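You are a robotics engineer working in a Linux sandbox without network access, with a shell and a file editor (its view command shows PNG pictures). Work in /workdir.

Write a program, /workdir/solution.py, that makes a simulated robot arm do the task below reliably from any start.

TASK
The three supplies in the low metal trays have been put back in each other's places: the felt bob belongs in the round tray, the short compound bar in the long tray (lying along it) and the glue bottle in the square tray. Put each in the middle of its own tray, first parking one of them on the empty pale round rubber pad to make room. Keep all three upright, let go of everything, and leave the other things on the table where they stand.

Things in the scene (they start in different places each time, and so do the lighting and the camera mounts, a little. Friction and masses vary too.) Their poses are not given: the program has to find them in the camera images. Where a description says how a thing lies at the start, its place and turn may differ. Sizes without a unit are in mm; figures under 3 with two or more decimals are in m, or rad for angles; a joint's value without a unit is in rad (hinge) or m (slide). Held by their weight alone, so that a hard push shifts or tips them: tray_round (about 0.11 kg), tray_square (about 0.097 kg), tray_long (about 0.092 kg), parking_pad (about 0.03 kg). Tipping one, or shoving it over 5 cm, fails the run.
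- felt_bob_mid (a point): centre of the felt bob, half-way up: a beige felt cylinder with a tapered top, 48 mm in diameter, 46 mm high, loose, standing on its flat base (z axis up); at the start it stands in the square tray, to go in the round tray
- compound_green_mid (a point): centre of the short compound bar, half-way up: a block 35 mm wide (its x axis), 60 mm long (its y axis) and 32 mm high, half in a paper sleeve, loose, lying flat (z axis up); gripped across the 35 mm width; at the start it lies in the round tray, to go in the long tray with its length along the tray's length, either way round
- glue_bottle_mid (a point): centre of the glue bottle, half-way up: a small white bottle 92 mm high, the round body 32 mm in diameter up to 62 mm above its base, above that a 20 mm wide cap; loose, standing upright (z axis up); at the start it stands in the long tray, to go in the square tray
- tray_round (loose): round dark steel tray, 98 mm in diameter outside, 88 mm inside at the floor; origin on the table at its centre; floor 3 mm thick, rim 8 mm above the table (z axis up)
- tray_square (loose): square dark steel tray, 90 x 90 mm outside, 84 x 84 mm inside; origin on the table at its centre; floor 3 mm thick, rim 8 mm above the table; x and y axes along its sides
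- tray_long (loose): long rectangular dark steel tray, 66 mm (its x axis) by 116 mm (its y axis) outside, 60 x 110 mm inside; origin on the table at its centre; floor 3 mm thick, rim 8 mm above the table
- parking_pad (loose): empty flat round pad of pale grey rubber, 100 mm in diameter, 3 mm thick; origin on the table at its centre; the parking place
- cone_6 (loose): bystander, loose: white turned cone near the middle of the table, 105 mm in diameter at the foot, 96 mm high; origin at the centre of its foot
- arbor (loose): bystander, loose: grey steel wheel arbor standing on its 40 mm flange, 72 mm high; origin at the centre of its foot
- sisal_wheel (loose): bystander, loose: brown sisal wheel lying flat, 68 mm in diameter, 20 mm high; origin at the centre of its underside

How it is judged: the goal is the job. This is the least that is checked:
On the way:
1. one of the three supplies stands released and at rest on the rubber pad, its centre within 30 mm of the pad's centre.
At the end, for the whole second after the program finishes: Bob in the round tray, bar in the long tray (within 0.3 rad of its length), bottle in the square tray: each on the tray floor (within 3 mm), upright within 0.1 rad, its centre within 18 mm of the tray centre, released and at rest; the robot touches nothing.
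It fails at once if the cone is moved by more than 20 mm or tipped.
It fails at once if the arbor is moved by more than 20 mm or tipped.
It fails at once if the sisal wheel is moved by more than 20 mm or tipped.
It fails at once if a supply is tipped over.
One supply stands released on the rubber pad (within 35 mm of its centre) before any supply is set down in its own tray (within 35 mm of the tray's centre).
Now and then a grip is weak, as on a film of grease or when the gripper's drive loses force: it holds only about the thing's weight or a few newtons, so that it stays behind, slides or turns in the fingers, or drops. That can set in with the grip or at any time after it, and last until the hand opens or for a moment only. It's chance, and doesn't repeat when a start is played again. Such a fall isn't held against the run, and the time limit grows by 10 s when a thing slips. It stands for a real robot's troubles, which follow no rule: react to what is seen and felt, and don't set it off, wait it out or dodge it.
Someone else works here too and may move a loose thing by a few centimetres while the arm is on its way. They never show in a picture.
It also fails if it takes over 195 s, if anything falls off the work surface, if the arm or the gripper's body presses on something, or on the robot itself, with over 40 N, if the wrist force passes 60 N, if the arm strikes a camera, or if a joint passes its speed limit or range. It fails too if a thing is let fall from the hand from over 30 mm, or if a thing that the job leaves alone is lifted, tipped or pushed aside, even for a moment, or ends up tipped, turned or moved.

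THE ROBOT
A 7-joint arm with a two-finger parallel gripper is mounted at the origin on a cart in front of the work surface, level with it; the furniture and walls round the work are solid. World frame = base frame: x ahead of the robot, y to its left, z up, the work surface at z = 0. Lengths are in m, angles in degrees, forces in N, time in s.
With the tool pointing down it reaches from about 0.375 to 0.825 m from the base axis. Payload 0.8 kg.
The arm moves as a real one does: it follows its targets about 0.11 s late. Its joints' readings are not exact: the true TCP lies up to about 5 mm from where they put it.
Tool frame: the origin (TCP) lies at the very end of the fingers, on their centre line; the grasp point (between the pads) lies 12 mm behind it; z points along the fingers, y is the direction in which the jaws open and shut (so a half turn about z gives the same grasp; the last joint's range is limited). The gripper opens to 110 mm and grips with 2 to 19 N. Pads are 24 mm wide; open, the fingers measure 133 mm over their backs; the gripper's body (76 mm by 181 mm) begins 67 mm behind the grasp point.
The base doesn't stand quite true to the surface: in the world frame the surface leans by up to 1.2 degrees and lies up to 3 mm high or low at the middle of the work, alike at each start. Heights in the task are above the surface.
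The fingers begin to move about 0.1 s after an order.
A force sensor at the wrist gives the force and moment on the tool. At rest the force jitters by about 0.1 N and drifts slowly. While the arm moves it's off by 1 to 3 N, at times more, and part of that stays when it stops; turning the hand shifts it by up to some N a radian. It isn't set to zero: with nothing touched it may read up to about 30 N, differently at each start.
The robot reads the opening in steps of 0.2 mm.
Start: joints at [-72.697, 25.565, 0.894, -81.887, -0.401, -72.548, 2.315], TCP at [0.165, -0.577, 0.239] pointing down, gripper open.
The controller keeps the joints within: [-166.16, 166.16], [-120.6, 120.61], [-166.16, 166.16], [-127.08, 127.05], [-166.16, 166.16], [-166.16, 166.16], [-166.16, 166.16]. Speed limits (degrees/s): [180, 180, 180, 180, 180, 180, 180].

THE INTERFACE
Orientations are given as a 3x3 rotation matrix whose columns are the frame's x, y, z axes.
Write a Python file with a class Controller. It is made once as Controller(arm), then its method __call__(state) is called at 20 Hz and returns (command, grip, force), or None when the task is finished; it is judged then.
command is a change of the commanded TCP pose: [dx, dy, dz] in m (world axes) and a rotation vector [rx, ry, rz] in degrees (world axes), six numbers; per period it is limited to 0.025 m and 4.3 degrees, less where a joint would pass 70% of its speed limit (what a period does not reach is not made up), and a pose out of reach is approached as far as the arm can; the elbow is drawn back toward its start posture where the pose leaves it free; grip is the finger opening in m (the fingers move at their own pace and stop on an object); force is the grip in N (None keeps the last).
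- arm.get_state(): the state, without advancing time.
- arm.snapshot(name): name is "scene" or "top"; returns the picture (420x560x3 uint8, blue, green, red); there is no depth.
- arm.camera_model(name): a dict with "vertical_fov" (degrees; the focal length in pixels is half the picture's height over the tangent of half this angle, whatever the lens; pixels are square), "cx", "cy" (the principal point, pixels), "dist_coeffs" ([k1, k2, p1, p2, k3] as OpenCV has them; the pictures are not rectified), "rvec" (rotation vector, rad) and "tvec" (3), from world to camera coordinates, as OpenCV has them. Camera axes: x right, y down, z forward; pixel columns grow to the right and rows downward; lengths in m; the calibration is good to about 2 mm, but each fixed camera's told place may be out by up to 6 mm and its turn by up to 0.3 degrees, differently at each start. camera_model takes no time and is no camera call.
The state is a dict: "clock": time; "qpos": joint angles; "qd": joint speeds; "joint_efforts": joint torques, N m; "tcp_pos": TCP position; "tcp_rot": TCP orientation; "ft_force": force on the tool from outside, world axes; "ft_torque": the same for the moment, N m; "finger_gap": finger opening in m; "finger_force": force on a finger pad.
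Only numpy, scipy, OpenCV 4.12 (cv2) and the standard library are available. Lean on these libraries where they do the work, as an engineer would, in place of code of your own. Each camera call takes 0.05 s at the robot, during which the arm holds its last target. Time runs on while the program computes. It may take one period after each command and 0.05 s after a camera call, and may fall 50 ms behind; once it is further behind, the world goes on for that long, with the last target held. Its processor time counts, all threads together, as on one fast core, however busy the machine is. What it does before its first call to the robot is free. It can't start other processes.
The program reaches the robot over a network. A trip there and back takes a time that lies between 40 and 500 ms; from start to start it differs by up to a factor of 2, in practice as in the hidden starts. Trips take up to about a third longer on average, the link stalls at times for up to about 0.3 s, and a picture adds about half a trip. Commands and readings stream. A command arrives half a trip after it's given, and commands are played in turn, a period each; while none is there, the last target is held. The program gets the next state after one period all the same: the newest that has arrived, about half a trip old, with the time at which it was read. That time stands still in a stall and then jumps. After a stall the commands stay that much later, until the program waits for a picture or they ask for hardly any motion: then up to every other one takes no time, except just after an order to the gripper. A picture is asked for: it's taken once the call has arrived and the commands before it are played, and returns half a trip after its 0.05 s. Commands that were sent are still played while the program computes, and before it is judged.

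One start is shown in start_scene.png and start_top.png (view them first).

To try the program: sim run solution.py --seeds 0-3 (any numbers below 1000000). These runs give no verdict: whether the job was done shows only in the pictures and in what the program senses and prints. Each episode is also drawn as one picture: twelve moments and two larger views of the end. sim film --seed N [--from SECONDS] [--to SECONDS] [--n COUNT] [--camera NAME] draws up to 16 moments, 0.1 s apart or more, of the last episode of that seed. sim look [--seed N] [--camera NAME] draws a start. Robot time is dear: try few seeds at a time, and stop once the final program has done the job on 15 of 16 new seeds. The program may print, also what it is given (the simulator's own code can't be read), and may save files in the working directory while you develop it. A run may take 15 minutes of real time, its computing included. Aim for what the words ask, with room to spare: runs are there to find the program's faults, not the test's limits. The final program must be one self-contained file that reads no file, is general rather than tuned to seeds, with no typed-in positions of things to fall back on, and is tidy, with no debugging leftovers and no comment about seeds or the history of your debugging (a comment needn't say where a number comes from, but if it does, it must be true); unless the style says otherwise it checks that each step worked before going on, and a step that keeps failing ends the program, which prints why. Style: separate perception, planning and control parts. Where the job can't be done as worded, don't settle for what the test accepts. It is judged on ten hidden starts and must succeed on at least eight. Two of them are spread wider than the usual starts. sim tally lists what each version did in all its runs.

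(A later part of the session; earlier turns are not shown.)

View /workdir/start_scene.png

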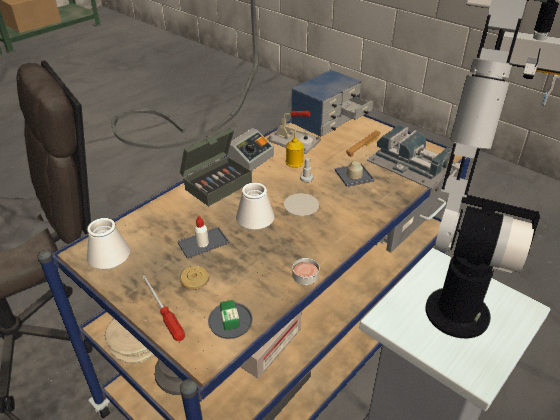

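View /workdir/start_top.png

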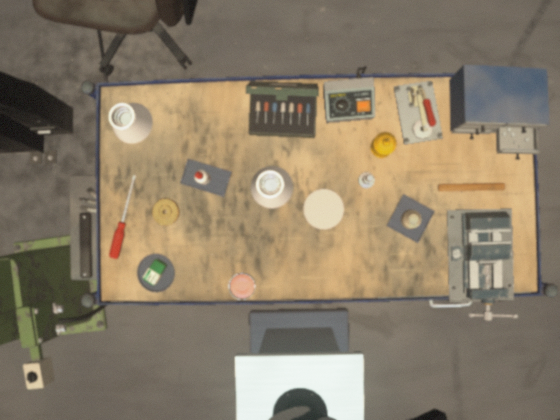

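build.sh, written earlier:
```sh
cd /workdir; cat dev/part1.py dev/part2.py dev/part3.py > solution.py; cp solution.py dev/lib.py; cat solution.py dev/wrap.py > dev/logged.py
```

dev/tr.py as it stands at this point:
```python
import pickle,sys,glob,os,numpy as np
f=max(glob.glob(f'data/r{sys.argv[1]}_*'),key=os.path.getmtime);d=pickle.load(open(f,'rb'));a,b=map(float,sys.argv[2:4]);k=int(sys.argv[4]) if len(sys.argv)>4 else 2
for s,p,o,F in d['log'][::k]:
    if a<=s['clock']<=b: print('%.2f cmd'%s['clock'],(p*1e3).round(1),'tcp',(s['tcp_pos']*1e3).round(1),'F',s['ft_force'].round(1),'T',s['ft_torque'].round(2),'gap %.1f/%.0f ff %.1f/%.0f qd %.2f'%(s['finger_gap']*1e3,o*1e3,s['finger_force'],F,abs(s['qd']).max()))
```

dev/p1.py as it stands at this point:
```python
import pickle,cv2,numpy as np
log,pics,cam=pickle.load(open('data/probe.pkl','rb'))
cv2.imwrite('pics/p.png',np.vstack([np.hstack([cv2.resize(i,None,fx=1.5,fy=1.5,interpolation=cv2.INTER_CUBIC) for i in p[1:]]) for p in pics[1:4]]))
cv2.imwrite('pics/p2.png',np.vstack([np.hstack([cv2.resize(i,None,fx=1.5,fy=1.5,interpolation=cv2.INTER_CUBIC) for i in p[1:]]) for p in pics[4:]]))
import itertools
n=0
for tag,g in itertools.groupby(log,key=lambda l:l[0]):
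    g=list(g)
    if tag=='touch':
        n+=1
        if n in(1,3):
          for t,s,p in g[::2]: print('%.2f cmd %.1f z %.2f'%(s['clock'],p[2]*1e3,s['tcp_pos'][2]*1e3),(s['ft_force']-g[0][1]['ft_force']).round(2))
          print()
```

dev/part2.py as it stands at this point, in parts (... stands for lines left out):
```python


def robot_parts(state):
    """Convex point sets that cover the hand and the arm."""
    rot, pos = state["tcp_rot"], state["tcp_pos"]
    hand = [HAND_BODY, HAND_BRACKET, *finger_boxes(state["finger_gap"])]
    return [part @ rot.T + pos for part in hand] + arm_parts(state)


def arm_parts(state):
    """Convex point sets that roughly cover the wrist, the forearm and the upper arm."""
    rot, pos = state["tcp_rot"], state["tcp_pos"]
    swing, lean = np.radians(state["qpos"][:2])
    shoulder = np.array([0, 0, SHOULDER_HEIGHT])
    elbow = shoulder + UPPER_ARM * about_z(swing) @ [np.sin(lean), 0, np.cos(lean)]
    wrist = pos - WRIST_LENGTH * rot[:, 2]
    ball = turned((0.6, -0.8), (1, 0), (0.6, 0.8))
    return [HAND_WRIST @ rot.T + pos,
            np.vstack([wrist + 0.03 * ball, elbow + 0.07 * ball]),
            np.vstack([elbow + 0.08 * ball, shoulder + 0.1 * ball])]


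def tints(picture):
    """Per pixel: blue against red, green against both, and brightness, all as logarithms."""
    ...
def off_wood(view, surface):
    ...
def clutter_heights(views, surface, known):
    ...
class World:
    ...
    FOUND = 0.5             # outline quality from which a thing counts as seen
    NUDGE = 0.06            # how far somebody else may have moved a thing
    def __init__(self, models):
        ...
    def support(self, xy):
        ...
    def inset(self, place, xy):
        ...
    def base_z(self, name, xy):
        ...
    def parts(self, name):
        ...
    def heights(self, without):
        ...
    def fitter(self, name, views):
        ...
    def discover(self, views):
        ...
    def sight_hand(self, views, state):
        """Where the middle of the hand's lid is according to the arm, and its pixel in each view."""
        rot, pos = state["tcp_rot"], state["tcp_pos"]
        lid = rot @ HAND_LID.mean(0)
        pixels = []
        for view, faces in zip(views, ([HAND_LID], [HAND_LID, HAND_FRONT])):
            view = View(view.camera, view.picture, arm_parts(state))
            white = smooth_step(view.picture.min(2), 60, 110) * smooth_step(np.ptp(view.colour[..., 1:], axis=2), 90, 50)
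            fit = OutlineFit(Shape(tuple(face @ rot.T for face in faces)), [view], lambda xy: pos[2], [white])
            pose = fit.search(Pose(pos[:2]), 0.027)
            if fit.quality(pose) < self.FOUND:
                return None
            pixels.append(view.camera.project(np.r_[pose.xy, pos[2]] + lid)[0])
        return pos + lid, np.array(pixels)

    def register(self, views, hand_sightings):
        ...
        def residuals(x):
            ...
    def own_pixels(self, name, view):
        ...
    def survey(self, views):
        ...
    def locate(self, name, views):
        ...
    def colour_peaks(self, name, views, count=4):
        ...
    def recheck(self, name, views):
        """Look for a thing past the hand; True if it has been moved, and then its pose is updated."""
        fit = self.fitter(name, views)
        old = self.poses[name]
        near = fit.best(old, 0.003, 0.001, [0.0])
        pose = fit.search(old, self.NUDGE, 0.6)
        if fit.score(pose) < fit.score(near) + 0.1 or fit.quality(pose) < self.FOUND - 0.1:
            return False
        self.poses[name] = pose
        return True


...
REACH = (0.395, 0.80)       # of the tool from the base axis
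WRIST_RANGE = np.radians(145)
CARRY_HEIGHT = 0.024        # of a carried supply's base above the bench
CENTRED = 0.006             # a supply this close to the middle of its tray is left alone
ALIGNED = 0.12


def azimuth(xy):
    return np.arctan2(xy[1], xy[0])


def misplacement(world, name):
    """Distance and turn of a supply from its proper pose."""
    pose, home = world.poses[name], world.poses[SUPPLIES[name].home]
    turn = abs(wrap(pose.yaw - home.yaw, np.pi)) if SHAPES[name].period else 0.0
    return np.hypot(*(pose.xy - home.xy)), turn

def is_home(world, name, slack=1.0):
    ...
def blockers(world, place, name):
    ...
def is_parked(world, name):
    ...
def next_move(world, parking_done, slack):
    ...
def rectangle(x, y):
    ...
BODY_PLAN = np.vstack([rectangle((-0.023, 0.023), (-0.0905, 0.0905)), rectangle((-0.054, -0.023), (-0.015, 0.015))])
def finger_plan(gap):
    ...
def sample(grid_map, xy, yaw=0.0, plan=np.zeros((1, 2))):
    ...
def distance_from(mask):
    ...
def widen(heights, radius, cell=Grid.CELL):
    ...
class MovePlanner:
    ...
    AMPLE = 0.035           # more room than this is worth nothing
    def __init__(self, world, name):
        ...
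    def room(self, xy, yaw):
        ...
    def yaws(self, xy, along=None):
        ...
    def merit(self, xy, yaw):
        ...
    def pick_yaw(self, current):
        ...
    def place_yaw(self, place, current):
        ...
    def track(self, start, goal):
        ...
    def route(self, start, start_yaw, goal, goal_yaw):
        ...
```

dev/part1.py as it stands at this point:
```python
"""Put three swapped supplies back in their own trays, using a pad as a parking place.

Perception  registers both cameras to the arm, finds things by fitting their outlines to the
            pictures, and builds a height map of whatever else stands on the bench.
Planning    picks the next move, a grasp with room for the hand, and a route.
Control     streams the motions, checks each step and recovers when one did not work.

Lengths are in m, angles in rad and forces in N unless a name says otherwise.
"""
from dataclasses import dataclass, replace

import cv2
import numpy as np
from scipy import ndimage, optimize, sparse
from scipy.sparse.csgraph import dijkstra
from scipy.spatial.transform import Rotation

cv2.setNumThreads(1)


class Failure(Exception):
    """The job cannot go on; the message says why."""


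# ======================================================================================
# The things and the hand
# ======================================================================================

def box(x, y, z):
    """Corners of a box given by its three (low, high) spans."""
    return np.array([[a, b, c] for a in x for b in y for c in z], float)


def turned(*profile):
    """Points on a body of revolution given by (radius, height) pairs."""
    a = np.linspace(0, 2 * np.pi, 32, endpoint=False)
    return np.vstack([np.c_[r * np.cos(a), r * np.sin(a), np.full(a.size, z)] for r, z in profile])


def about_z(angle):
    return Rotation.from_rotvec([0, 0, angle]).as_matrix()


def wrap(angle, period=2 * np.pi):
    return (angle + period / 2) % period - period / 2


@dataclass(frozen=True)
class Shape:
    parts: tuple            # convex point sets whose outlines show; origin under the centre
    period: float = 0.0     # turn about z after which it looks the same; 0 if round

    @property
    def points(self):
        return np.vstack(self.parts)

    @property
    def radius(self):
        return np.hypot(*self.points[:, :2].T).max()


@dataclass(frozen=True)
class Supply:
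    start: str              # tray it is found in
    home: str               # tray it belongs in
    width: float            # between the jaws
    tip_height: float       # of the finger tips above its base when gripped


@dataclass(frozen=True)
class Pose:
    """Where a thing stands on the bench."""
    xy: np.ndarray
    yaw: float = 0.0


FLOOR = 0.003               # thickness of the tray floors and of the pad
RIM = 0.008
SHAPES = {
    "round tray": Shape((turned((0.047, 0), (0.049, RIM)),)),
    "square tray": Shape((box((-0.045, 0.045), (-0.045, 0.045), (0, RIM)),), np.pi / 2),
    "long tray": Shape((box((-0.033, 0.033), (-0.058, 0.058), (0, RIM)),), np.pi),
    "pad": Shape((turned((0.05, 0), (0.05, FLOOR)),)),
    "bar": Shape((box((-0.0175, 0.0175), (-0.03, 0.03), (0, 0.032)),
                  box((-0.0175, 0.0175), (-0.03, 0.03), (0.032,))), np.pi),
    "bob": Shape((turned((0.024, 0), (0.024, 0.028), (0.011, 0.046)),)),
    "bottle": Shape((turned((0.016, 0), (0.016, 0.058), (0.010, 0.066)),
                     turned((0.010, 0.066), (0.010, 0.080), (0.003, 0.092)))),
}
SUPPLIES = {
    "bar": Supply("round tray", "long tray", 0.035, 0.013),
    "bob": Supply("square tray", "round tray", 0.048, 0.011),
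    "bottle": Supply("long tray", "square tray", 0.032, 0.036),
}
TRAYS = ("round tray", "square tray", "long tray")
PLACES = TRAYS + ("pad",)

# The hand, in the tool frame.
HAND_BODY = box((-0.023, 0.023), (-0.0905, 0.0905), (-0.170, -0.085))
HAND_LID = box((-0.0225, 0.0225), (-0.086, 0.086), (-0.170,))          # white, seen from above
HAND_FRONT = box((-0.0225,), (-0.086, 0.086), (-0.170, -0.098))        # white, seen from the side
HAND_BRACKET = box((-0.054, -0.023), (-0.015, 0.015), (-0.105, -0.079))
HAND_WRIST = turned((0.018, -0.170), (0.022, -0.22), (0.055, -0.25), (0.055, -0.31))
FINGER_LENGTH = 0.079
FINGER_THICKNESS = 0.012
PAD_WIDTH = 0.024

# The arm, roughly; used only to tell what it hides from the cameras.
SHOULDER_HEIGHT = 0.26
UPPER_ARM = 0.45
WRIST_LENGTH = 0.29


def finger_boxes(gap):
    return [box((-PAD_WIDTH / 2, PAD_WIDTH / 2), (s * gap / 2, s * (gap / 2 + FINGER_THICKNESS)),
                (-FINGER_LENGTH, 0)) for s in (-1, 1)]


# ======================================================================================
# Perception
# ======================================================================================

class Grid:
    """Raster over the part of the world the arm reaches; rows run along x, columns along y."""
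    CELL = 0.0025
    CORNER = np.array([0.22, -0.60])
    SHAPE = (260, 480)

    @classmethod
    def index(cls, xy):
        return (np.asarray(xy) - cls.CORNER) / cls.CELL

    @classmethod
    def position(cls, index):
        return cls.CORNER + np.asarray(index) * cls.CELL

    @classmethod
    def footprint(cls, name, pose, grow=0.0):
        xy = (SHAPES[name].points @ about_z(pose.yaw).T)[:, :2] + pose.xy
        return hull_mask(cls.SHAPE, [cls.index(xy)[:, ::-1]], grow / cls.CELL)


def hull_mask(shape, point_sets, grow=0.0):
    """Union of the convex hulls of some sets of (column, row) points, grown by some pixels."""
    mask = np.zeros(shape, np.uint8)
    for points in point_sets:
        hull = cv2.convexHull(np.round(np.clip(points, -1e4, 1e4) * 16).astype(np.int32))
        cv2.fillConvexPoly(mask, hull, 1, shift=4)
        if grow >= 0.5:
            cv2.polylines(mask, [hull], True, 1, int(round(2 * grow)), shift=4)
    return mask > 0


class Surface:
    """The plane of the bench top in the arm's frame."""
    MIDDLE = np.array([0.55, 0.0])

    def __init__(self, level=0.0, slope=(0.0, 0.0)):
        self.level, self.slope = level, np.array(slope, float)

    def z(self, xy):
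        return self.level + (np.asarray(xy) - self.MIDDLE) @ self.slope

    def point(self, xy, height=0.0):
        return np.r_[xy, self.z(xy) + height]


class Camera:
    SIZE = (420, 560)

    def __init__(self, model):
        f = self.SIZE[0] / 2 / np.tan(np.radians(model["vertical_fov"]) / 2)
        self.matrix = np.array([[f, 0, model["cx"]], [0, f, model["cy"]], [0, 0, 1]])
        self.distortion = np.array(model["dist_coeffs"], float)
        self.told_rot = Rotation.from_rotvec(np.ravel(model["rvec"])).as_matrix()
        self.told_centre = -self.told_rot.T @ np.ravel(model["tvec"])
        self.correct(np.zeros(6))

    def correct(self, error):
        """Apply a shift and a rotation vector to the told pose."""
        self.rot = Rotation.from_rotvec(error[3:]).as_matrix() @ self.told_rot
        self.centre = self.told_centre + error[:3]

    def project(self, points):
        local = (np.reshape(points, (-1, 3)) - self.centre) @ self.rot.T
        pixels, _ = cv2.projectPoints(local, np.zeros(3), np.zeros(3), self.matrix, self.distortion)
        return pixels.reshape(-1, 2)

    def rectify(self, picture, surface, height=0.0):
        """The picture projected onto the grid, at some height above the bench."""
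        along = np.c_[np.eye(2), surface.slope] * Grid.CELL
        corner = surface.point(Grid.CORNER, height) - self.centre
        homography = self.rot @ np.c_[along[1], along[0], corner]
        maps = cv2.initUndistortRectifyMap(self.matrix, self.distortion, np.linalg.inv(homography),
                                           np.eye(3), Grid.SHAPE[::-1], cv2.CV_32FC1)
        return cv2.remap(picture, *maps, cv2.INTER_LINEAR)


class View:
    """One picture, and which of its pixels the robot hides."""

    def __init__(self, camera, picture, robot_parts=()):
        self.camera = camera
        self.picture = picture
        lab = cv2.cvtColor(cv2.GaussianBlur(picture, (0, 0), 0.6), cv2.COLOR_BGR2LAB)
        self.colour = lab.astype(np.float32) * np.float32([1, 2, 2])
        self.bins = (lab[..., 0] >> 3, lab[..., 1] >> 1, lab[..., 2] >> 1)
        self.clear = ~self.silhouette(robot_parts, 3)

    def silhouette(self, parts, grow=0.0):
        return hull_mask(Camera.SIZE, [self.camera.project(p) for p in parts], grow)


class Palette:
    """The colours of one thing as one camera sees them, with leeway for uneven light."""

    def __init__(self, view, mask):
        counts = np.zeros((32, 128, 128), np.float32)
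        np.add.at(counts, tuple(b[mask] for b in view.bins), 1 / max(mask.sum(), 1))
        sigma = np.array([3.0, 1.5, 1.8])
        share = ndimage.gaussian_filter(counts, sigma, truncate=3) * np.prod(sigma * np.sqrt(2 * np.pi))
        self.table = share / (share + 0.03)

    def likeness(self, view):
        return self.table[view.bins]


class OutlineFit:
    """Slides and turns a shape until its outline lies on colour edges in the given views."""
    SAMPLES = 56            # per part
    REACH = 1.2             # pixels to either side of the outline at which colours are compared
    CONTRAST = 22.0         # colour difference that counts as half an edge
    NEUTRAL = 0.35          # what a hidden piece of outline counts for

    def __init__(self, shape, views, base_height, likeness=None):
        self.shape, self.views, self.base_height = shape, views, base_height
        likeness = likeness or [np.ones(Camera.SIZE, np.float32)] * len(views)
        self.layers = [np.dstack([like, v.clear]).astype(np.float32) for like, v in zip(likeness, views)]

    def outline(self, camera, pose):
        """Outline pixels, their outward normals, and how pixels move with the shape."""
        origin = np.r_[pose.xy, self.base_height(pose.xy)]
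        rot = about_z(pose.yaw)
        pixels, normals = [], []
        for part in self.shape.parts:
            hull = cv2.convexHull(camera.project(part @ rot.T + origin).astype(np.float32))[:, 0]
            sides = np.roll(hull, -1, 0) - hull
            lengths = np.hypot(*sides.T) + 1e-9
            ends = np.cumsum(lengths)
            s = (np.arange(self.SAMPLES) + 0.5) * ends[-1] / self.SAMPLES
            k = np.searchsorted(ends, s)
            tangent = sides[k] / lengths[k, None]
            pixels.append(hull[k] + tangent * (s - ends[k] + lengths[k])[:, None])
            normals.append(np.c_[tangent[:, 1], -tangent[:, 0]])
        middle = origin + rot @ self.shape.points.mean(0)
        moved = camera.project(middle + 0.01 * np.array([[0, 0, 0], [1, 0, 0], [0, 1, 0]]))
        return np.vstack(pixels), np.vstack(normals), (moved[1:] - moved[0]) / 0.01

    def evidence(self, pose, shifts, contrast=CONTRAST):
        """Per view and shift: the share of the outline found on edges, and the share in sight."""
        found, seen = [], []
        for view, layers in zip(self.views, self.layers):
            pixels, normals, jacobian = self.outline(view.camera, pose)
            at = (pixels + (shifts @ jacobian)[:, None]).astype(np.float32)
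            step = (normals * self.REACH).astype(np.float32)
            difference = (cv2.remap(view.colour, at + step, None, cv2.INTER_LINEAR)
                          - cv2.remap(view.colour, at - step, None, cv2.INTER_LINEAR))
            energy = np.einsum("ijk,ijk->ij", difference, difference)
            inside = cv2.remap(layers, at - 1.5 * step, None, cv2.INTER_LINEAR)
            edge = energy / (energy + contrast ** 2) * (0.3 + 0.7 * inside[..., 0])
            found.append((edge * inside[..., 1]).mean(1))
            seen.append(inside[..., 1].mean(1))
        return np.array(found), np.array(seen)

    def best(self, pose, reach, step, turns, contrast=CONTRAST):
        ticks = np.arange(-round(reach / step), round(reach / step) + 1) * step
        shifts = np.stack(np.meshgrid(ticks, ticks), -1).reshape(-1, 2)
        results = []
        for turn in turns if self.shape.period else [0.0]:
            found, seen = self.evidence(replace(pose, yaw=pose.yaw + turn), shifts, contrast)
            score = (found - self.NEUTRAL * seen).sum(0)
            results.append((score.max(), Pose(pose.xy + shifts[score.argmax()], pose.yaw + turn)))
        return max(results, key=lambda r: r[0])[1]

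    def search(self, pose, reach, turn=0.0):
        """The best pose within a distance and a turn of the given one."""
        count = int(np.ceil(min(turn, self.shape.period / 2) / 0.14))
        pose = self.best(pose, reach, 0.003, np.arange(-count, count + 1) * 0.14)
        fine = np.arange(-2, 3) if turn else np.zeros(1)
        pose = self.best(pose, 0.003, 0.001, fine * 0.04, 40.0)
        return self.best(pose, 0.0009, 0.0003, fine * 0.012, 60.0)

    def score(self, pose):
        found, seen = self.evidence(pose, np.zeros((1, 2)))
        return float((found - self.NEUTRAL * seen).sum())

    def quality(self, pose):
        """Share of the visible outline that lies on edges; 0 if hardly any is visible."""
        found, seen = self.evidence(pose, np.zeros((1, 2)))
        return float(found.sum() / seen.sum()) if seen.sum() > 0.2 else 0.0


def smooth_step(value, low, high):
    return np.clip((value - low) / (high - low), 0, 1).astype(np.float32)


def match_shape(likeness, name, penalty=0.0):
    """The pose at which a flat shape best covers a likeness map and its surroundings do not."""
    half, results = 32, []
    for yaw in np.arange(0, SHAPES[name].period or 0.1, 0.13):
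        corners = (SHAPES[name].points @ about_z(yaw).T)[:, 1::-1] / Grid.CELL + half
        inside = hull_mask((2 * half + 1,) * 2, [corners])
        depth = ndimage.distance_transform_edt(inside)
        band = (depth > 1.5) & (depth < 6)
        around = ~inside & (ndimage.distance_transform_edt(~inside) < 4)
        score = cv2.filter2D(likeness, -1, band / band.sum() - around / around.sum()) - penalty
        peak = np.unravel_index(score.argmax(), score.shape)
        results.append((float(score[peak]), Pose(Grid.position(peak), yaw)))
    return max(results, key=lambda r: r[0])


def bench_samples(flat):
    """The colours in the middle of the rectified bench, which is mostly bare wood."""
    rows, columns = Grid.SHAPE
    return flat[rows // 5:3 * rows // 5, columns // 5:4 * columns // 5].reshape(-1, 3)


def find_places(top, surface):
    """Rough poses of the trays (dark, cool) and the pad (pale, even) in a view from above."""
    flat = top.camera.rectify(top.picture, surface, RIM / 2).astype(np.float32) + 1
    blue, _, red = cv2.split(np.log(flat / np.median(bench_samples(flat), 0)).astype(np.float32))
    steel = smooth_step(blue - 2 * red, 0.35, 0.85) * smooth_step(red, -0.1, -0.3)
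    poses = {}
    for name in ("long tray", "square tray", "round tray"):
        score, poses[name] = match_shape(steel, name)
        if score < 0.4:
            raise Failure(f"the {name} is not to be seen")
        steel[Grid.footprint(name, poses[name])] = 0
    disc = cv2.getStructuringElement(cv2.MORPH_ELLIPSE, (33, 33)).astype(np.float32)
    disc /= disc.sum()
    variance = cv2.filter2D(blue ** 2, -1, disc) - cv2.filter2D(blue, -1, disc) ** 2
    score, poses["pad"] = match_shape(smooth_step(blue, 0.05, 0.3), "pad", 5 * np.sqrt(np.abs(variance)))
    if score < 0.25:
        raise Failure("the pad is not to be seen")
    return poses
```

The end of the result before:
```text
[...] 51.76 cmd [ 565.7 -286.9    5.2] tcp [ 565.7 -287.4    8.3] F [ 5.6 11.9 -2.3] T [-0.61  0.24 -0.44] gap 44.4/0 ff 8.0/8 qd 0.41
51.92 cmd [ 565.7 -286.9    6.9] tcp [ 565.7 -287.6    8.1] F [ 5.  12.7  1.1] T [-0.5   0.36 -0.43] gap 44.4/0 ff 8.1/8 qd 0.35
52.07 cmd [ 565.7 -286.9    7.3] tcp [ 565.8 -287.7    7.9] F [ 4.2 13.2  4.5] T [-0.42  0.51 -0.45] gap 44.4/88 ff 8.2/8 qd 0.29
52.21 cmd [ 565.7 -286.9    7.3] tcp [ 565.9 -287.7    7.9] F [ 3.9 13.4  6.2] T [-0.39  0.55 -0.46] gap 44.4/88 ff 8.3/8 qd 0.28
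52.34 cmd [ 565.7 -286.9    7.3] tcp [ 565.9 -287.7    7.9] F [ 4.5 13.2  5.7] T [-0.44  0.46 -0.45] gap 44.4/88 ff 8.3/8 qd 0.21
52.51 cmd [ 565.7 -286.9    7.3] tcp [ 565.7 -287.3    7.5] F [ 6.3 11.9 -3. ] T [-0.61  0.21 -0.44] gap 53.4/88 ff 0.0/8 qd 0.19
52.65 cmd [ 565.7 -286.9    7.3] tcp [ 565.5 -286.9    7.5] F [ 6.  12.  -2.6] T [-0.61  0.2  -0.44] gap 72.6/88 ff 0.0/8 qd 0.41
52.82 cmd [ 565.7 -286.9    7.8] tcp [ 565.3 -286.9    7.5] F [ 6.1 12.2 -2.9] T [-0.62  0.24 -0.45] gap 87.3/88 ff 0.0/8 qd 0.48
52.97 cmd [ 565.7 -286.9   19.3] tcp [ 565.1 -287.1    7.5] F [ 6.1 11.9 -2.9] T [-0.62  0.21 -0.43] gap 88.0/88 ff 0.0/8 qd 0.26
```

```bash
cd /workdir; cat > dev/lk.py <<'E'
import pickle,sys,glob,os,numpy as np,cv2
from lib import *
f=max(glob.glob(f'data/r{sys.argv[1]}_*'),key=os.path.getmtime);d=pickle.load(open(f,'rb'));a,b=map(float,sys.argv[2:4])
C=[Camera(m) for m in d['cam']];T=[]
for s,p,P in d['looks']:
    if a<=s['clock']<=b:
        at=s['tcp_pos'] if len(sys.argv)<5 else np.r_[P[sys.argv[4]].xy,0]
        r=[]
        for c,im in zip(C,p):
            u=c.project(at+[0,0,.02])[0].astype(int);im=cv2.getRectSubPix(im,(90,90),tuple(map(float,u)));im=cv2.resize(im,None,fx=4,fy=4,interpolation=cv2.INTER_CUBIC)
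            cv2.putText(im,'%.1f'%s['clock'],(4,16),0,.6,(0,255,255),2);r.append(im)
        T.append(np.vstack(r))
while len(T)>4 and len(T)%4: T.append(T[0]*0)
cv2.imwrite('pics/p.png',np.vstack([np.hstack(T[i:i+4]) for i in range(0,len(T),4)]))
E
python3 dev/lk.py 44093 12 48; sim film --seed 12 --from 24 --to 28 --n 6
python3 - <<'E'
import pickle,glob,sys
sys.path.insert(0,'/workdir/dev')
import numpy as np
for f in glob.glob('/workdir/data/r*'):
    d=pickle.load(open(f,'rb'));g=[round(s['finger_gap']*1e3,1) for s,p,o,F in d['log'] if o==0 and s['finger_force']>5]
    print(f,[x for i,x in enumerate(g) if i==0 or x!=g[i-1]])
E
```

View /workdir/pics/p.png

```text
picture: /workdir/pics/part_0_12.png
/workdir/data/r329013_14003.pkl [34.0, 44.1, 44.3, 44.4, 31.2, 31.3, 34.1, 34.0]
/workdir/data/r108836_14002.pkl [34.1, 34.0, 34.1, 44.4, 44.1, 43.9, 44.3, 44.4, 31.2, 31.3, 34.3, 34.0]
/workdir/data/r44093_14003.pkl [34.0, 44.4, 44.3, 44.1, 44.4, 31.0, 31.2, 34.5, 34.0]
/workdir/data/r302324_13920.pkl [34.1, 44.3, 44.1, 44.4, 44.6, 31.3, 31.5, 34.1, 34.0, 34.1]
```

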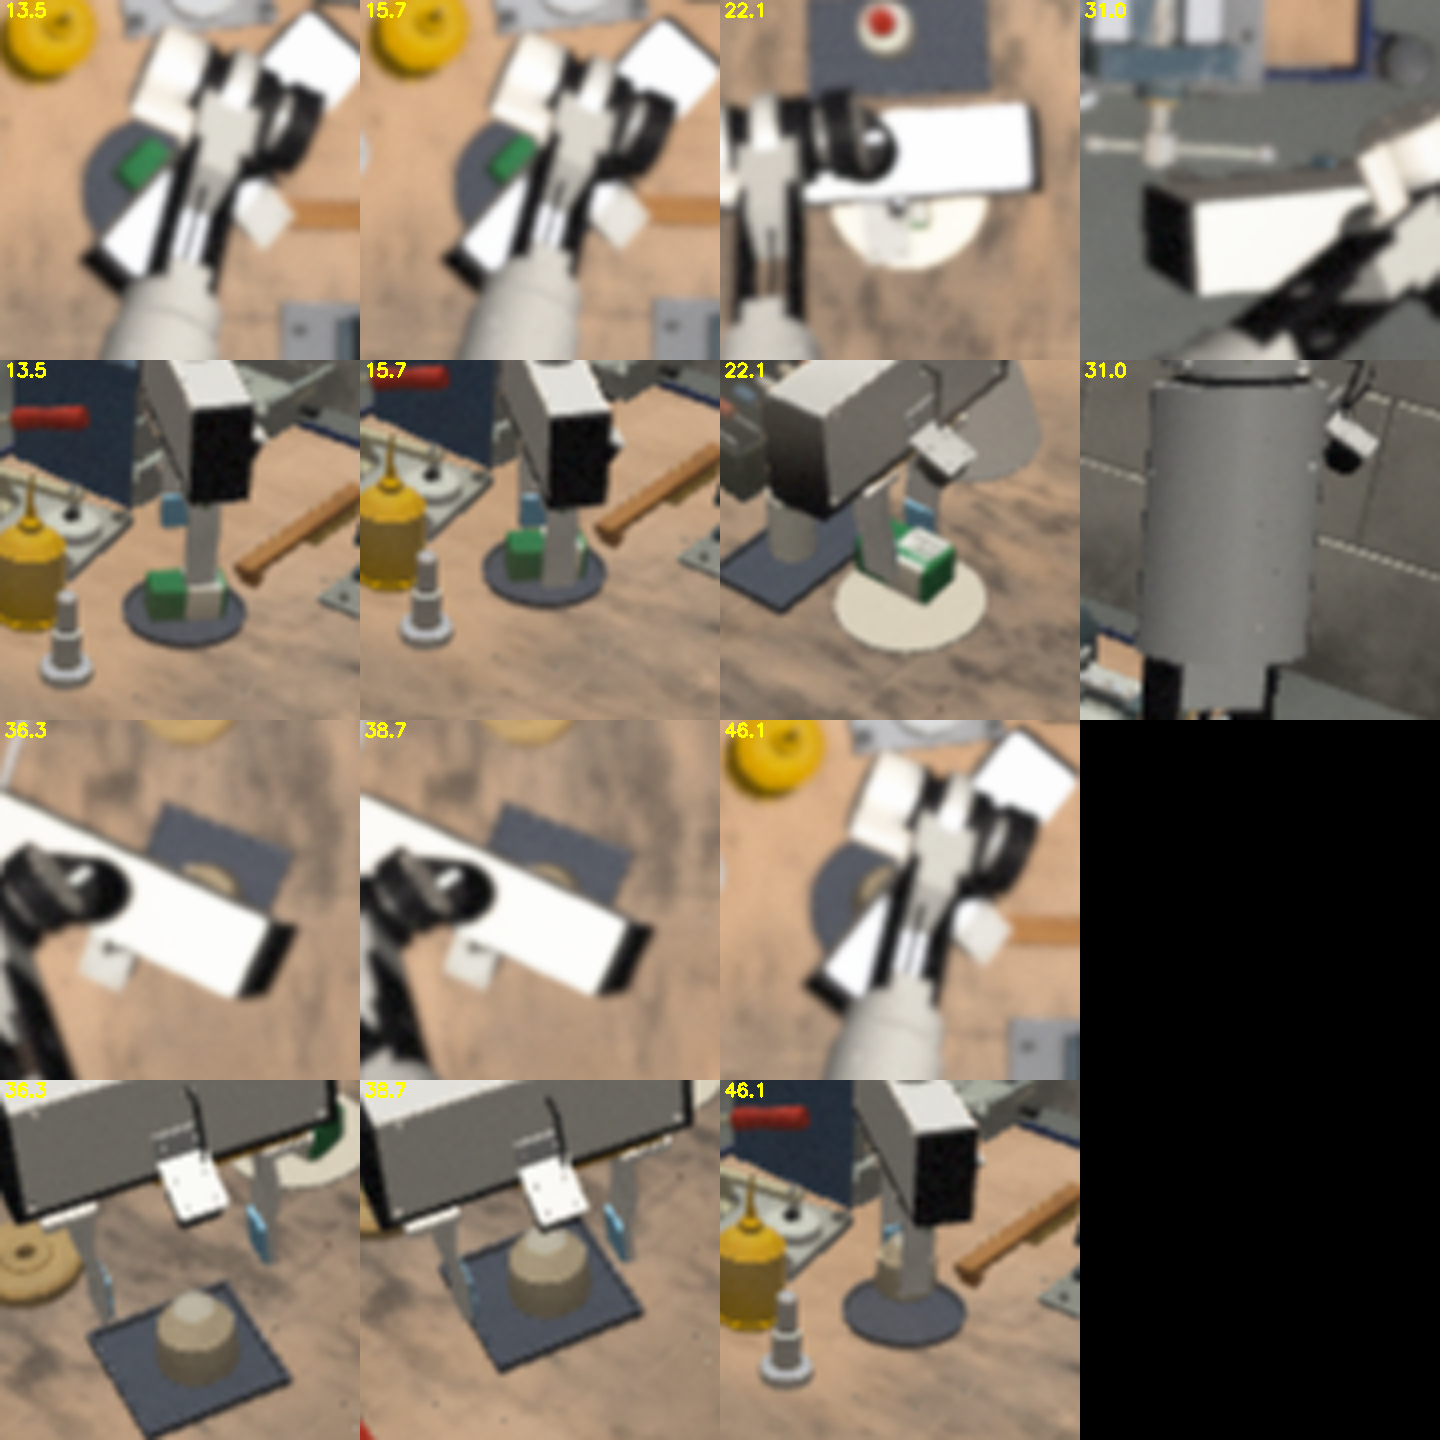

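View /workdir/pics/part_0_12.png

```bash
cd /workdir; cat > dev/t6.py <<'E'
import pickle,sys,glob,os
from lib import *
T=[]
for key in sys.argv[1:]:
  f=max(glob.glob(f'data/r{key}_*'),key=os.path.getmtime);d=pickle.load(open(f,'rb'));L=d['looks']
  W=World(d['cam']);mk=lambda l:[View(c,p,robot_parts(l[0])) for c,p in zip(W.cameras,l[1])]
  V=mk(L[0]);W.discover(V);H=[W.sight_hand(mk(l),l[0]) for l in L[1:4]];W.register(V,H)
  print(key,[[ (c.project(h[0])[0]-px).round(1).tolist() for c,px in zip(W.cameras,h[1])] for h in H])
  for l in L[4:]:
    s=l[0]
    if 0.033<s['finger_gap']<0.036:
        c=W.cameras[1];R=s['tcp_rot'];t=s['tcp_pos'];u=c.project(t)[0].astype(int)-(25,28);k=8
        im=cv2.resize(l[1][1][u[1]:u[1]+50,u[0]:u[0]+50],None,fx=k,fy=k,interpolation=cv2.INTER_CUBIC)
        for a in c.project(box((-.03,.03),(-.0175,.0175),(.013,-.019))@R.T+t): cv2.circle(im,tuple(((a-u+.5)*k).astype(int)),2,(255,0,255),-1)
        for b in finger_boxes(.034):
          for a in c.project(b[b[:,2]==0]@R.T+t): cv2.circle(im,tuple(((a-u+.5)*k).astype(int)),2,(0,0,255),-1)
        cv2.putText(im,'%s %.1f'%(key,s['clock']),(4,16),0,.6,(0,255,255),2);T.append(im)
while len(T)%4: T.append(T[0]*0)
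cv2.imwrite('pics/p.png',np.vstack([np.hstack(T[i:i+4]) for i in range(0,len(T),4)]))
E
python3 dev/t6.py 44093 108836 329013 302324
```

View /workdir/pics/p.png

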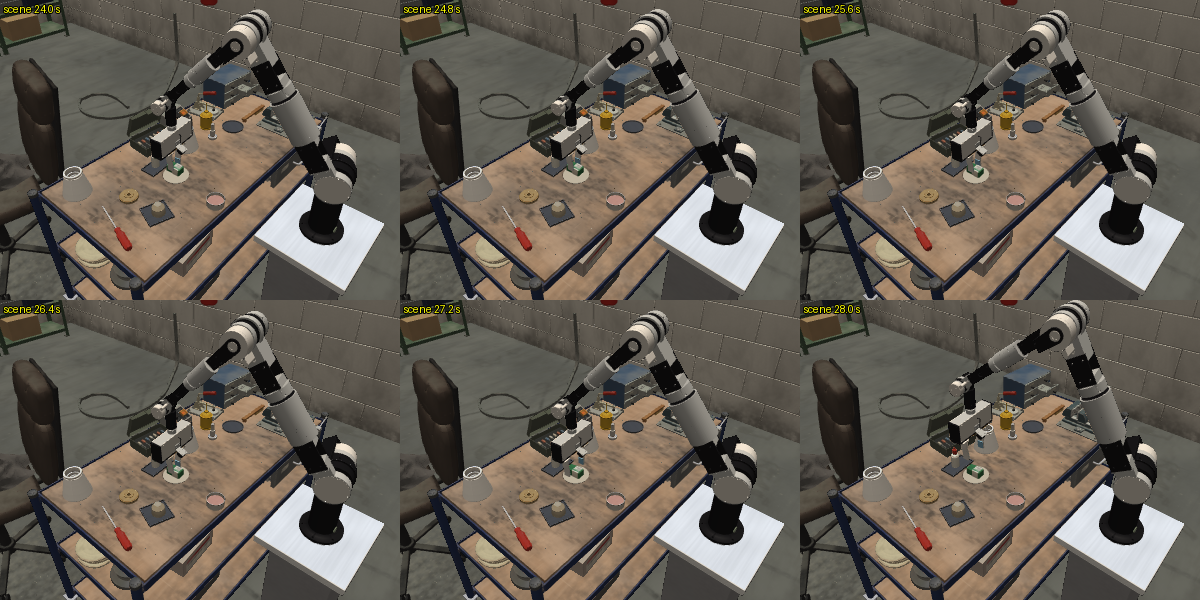

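```text
44093 [[[0.3, -0.2], [-1.0, -0.1]], [[0.5, 0.6], [0.5, 0.2]], [[-3.2, -1.0], [0.9, 0.1]]]
108836 [[[3.1, 0.7], [-0.9, 0.1]], [[-0.0, 0.4], [0.1, 0.0]], [[-4.1, -2.3], [0.4, 0.1]]]
329013 [[[-0.3, -0.1], [-0.1, -0.2]], [[-0.4, -0.3], [-0.0, 0.2]], [[0.6, 0.3], [0.5, 0.3]]]
302324 [[[2.6, 1.2], [-1.0, 0.1]], [[-0.8, 0.1], [-0.3, -0.2]], [[0.4, -0.1], [-0.3, 0.2]]]
```

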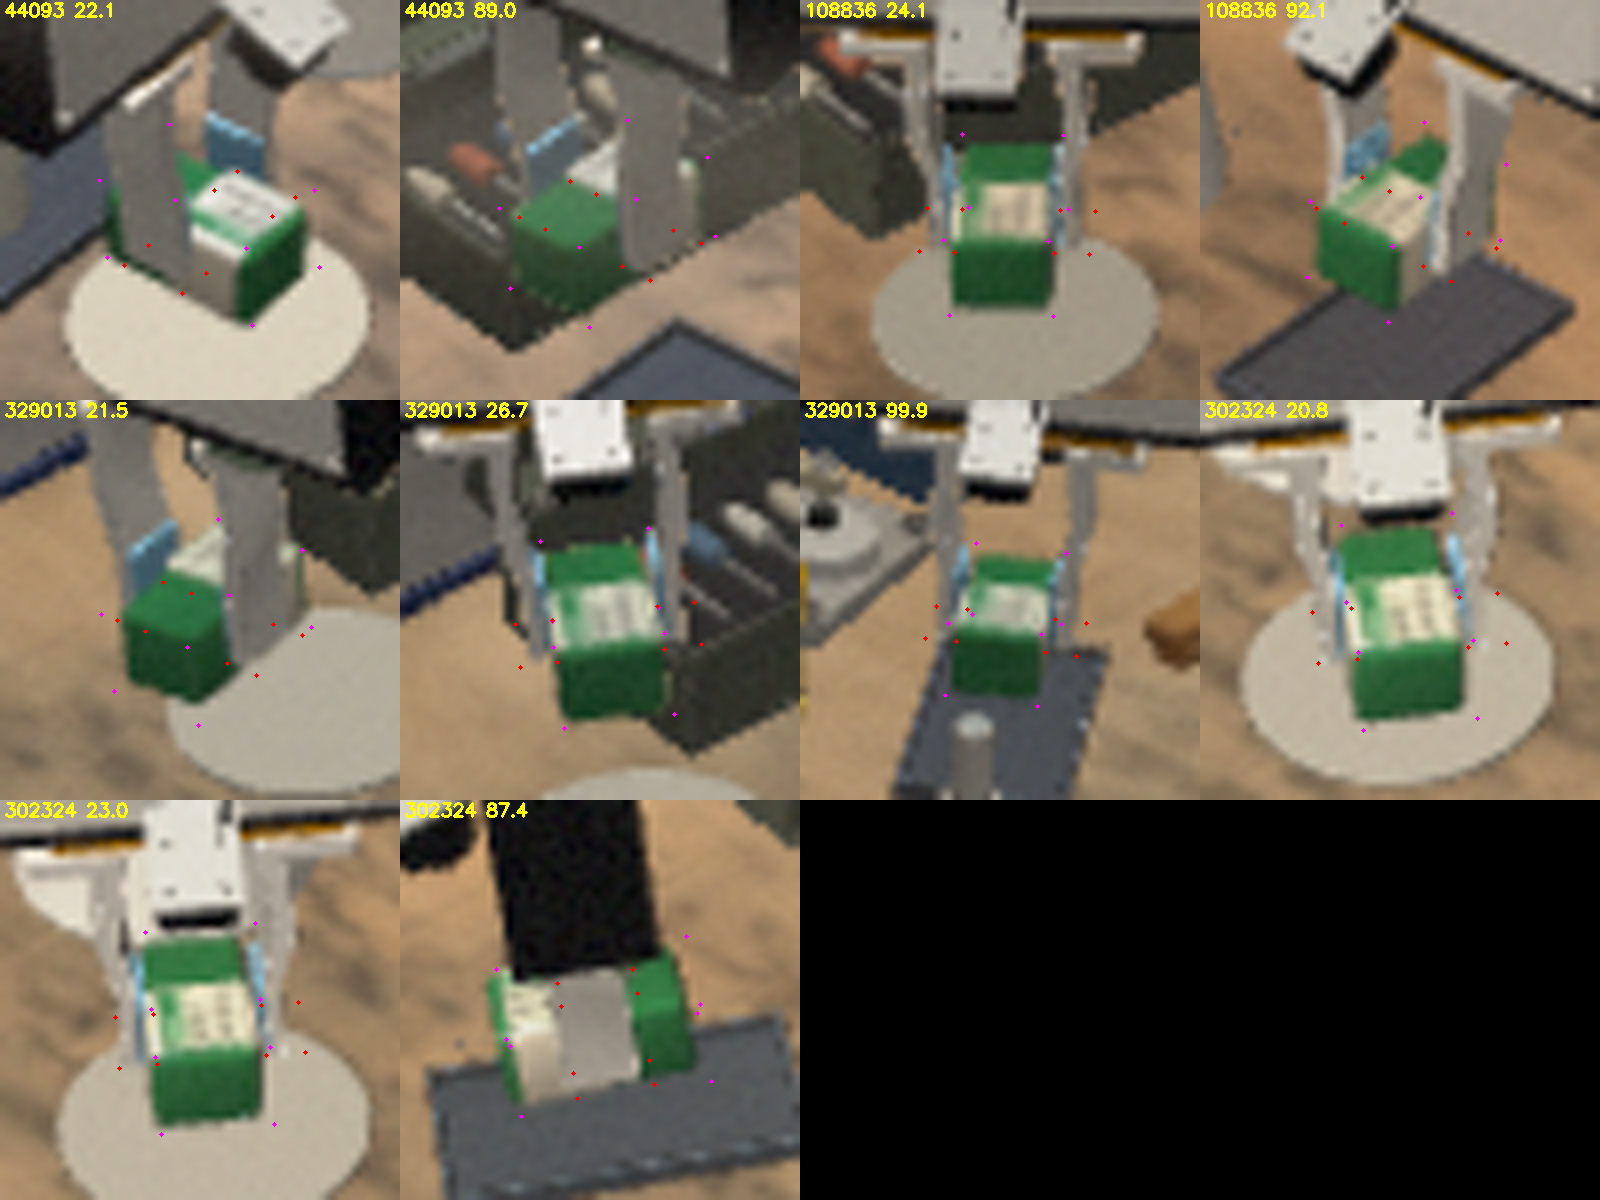

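```bash
cd /workdir; cat > dev/t7.py <<'E'
import pickle,sys,glob,os
from lib import *
T=[]
for key in sys.argv[1:]:
  f=max(glob.glob(f'data/r{key}_*'),key=os.path.getmtime);d=pickle.load(open(f,'rb'));L=d['looks']
  W=World(d['cam']);mk=lambda l:[View(c,p,robot_parts(l[0])) for c,p in zip(W.cameras,l[1])]
  for l in L[1:4]:
    s=l[0];h=W.sight_hand(mk(l),s);c=W.cameras[0];u=h[1][0].astype(int)-60;k=4
    p=l[1][0].copy();m=View(c,p,arm_parts(s)).clear;p[m^ndimage.binary_erosion(m)]=(0,255,0)
    im=cv2.resize(p[u[1]:u[1]+120,u[0]:u[0]+120],None,fx=k,fy=k,interpolation=cv2.INTER_CUBIC)
    for a in c.project(HAND_LID@s['tcp_rot'].T+s['tcp_pos'])+h[1][0]-c.project(h[0]): cv2.circle(im,tuple(((a-u+.5)*k).astype(int)),2,(255,0,255),-1)
    T.append(im)
cv2.imwrite('pics/p.png',np.vstack([np.hstack(T[i:i+3]) for i in range(0,len(T),3)]))
E
python3 dev/t7.py 44093 108836
```

View /workdir/pics/p.png

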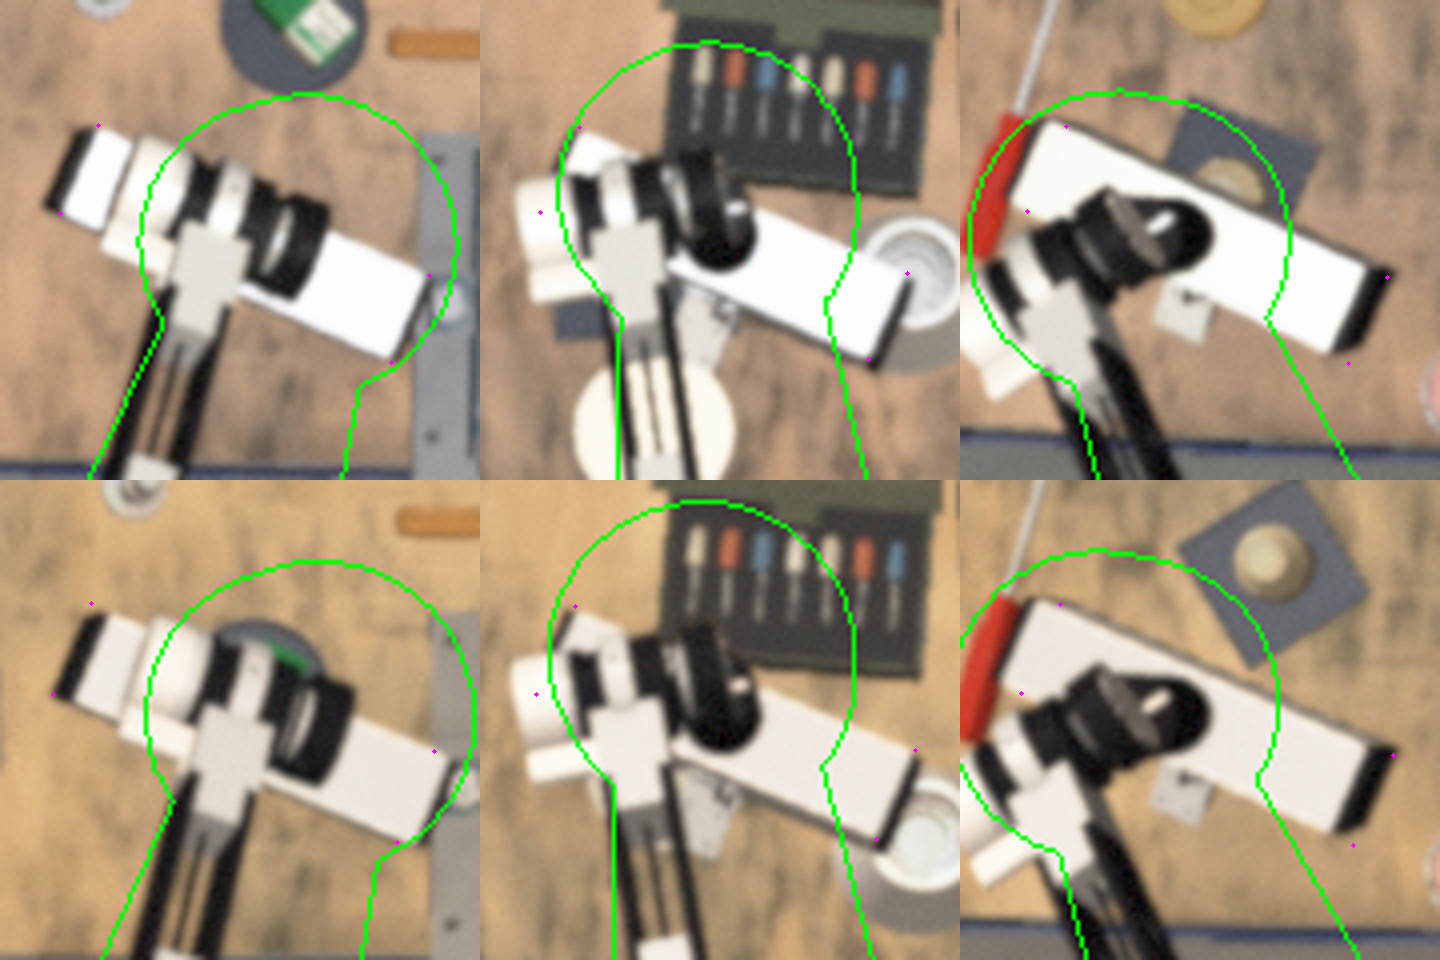

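```bash
cd /workdir; python3 - <<'E'
s=open('dev/part2.py').read()
a=s.index("def robot_parts");b=s.index("def tints")
s=s[:a]+'''def robot_parts(state):
    """Convex point sets that cover the hand and, roughly, the arm."""
    rot, pos = state["tcp_rot"], state["tcp_pos"]
    hand = [HAND_BODY, HAND_BRACKET, HAND_NECK, *finger_boxes(state["finger_gap"])]
    swing, lean = np.radians(state["qpos"][:2])
    shoulder = np.array([0, 0, SHOULDER_HEIGHT])
    elbow = shoulder + UPPER_ARM * about_z(swing) @ [np.sin(lean), 0, np.cos(lean)]
    wrist = pos - WRIST_LENGTH * rot[:, 2]
    left = about_z(azimuth(pos))[:, 1]
    ball = turned((0.6, -0.8), (1, 0), (0.6, 0.8))
    arm = [np.vstack([wrist + 0.03 * ball, wrist + 0.06 * left + 0.035 * ball]),
           np.vstack([wrist + 0.03 * left + 0.025 * ball, elbow + 0.02 * left + 0.07 * ball]),
           np.vstack([elbow + 0.08 * ball, shoulder + 0.1 * ball])]
    return [part @ rot.T + pos for part in hand] + arm


'''+s[b:]
s=s.replace('''def azimuth(xy):
    return np.arctan2(xy[1], xy[0])


''','')
a=s.index("            view = View(view.camera, view.picture, arm_parts");b=s.index("            fit = OutlineFit(Shape(tuple(face")
s=s[:a]+'''            view = View(view.camera, view.picture)
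            darkest, brightest = view.picture.min(2), view.picture.max(2)
            white = smooth_step(darkest, 50, 100) * smooth_step(darkest / (brightest + 1.0), 0.7, 0.82)
'''+s[b:]
s=s.replace("""            if fit.quality(pose) < self.FOUND:
                return None""","""            if fit.quality(pose) < self.FOUND:
                return None""")
s=s.replace("if fit.score(pose) < fit.score(near) + 0.1 or fit.quality(pose) < self.FOUND - 0.1:","if fit.score(pose) < fit.score(near) + 0.08 or fit.quality(pose) < max(fit.quality(near) + 0.08, self.FOUND - 0.1):")
open('dev/part2.py','w').write(s)
s=open('dev/part1.py').read()
s=s.replace("HAND_WRIST = turned((0.018, -0.170), (0.022, -0.22), (0.055, -0.25), (0.055, -0.31))","HAND_NECK = turned((0.02, -0.170), (0.022, -0.29))")
s=s.replace("def wrap(",'''def azimuth(xy):
    return np.arctan2(xy[1], xy[0])


def wrap(''')
s=s.replace('0.048, 0.011','0.046, 0.011')
open('dev/part1.py','w').write(s)
E
sh dev/build.sh; sed -i 's/arm_parts/robot_parts/' dev/t7.py;  sed -i 's/^  print(key,/  print(key,round(W.surface.level*1e3,1),W.surface.slope.round(4),/' dev/t6.py; python3 dev/t6.py 44093 108836 329013 302324;python3 dev/t7.py 44093 108836
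```

View /workdir/pics/p.png

```text
44093 -1.2 [0.0073 0.0097] [[[-0.1, -0.2], [-0.0, -0.1]], [[-0.5, -0.4], [0.4, 0.2]], [[0.5, 0.4], [-0.1, 0.1]]]
108836 -1.8 [0.0088 0.0131] [[[-0.2, 0.1], [-0.7, 0.1]], [[-0.3, -0.3], [0.1, -0.0]], [[0.5, 0.0], [0.3, 0.0]]]
329013 -2.6 [0.0188 0.0181] [[[-0.4, -0.1], [-0.2, -0.2]], [[-0.4, -0.3], [0.1, 0.2]], [[0.6, 0.2], [0.5, 0.3]]]
302324 -3.4 [0.0037 0.0189] [[[-0.2, 0.1], [-0.5, -0.2]], [[-0.3, -0.2], [0.7, -0.1]], [[0.9, 0.4], [-0.5, 0.4]]]
```

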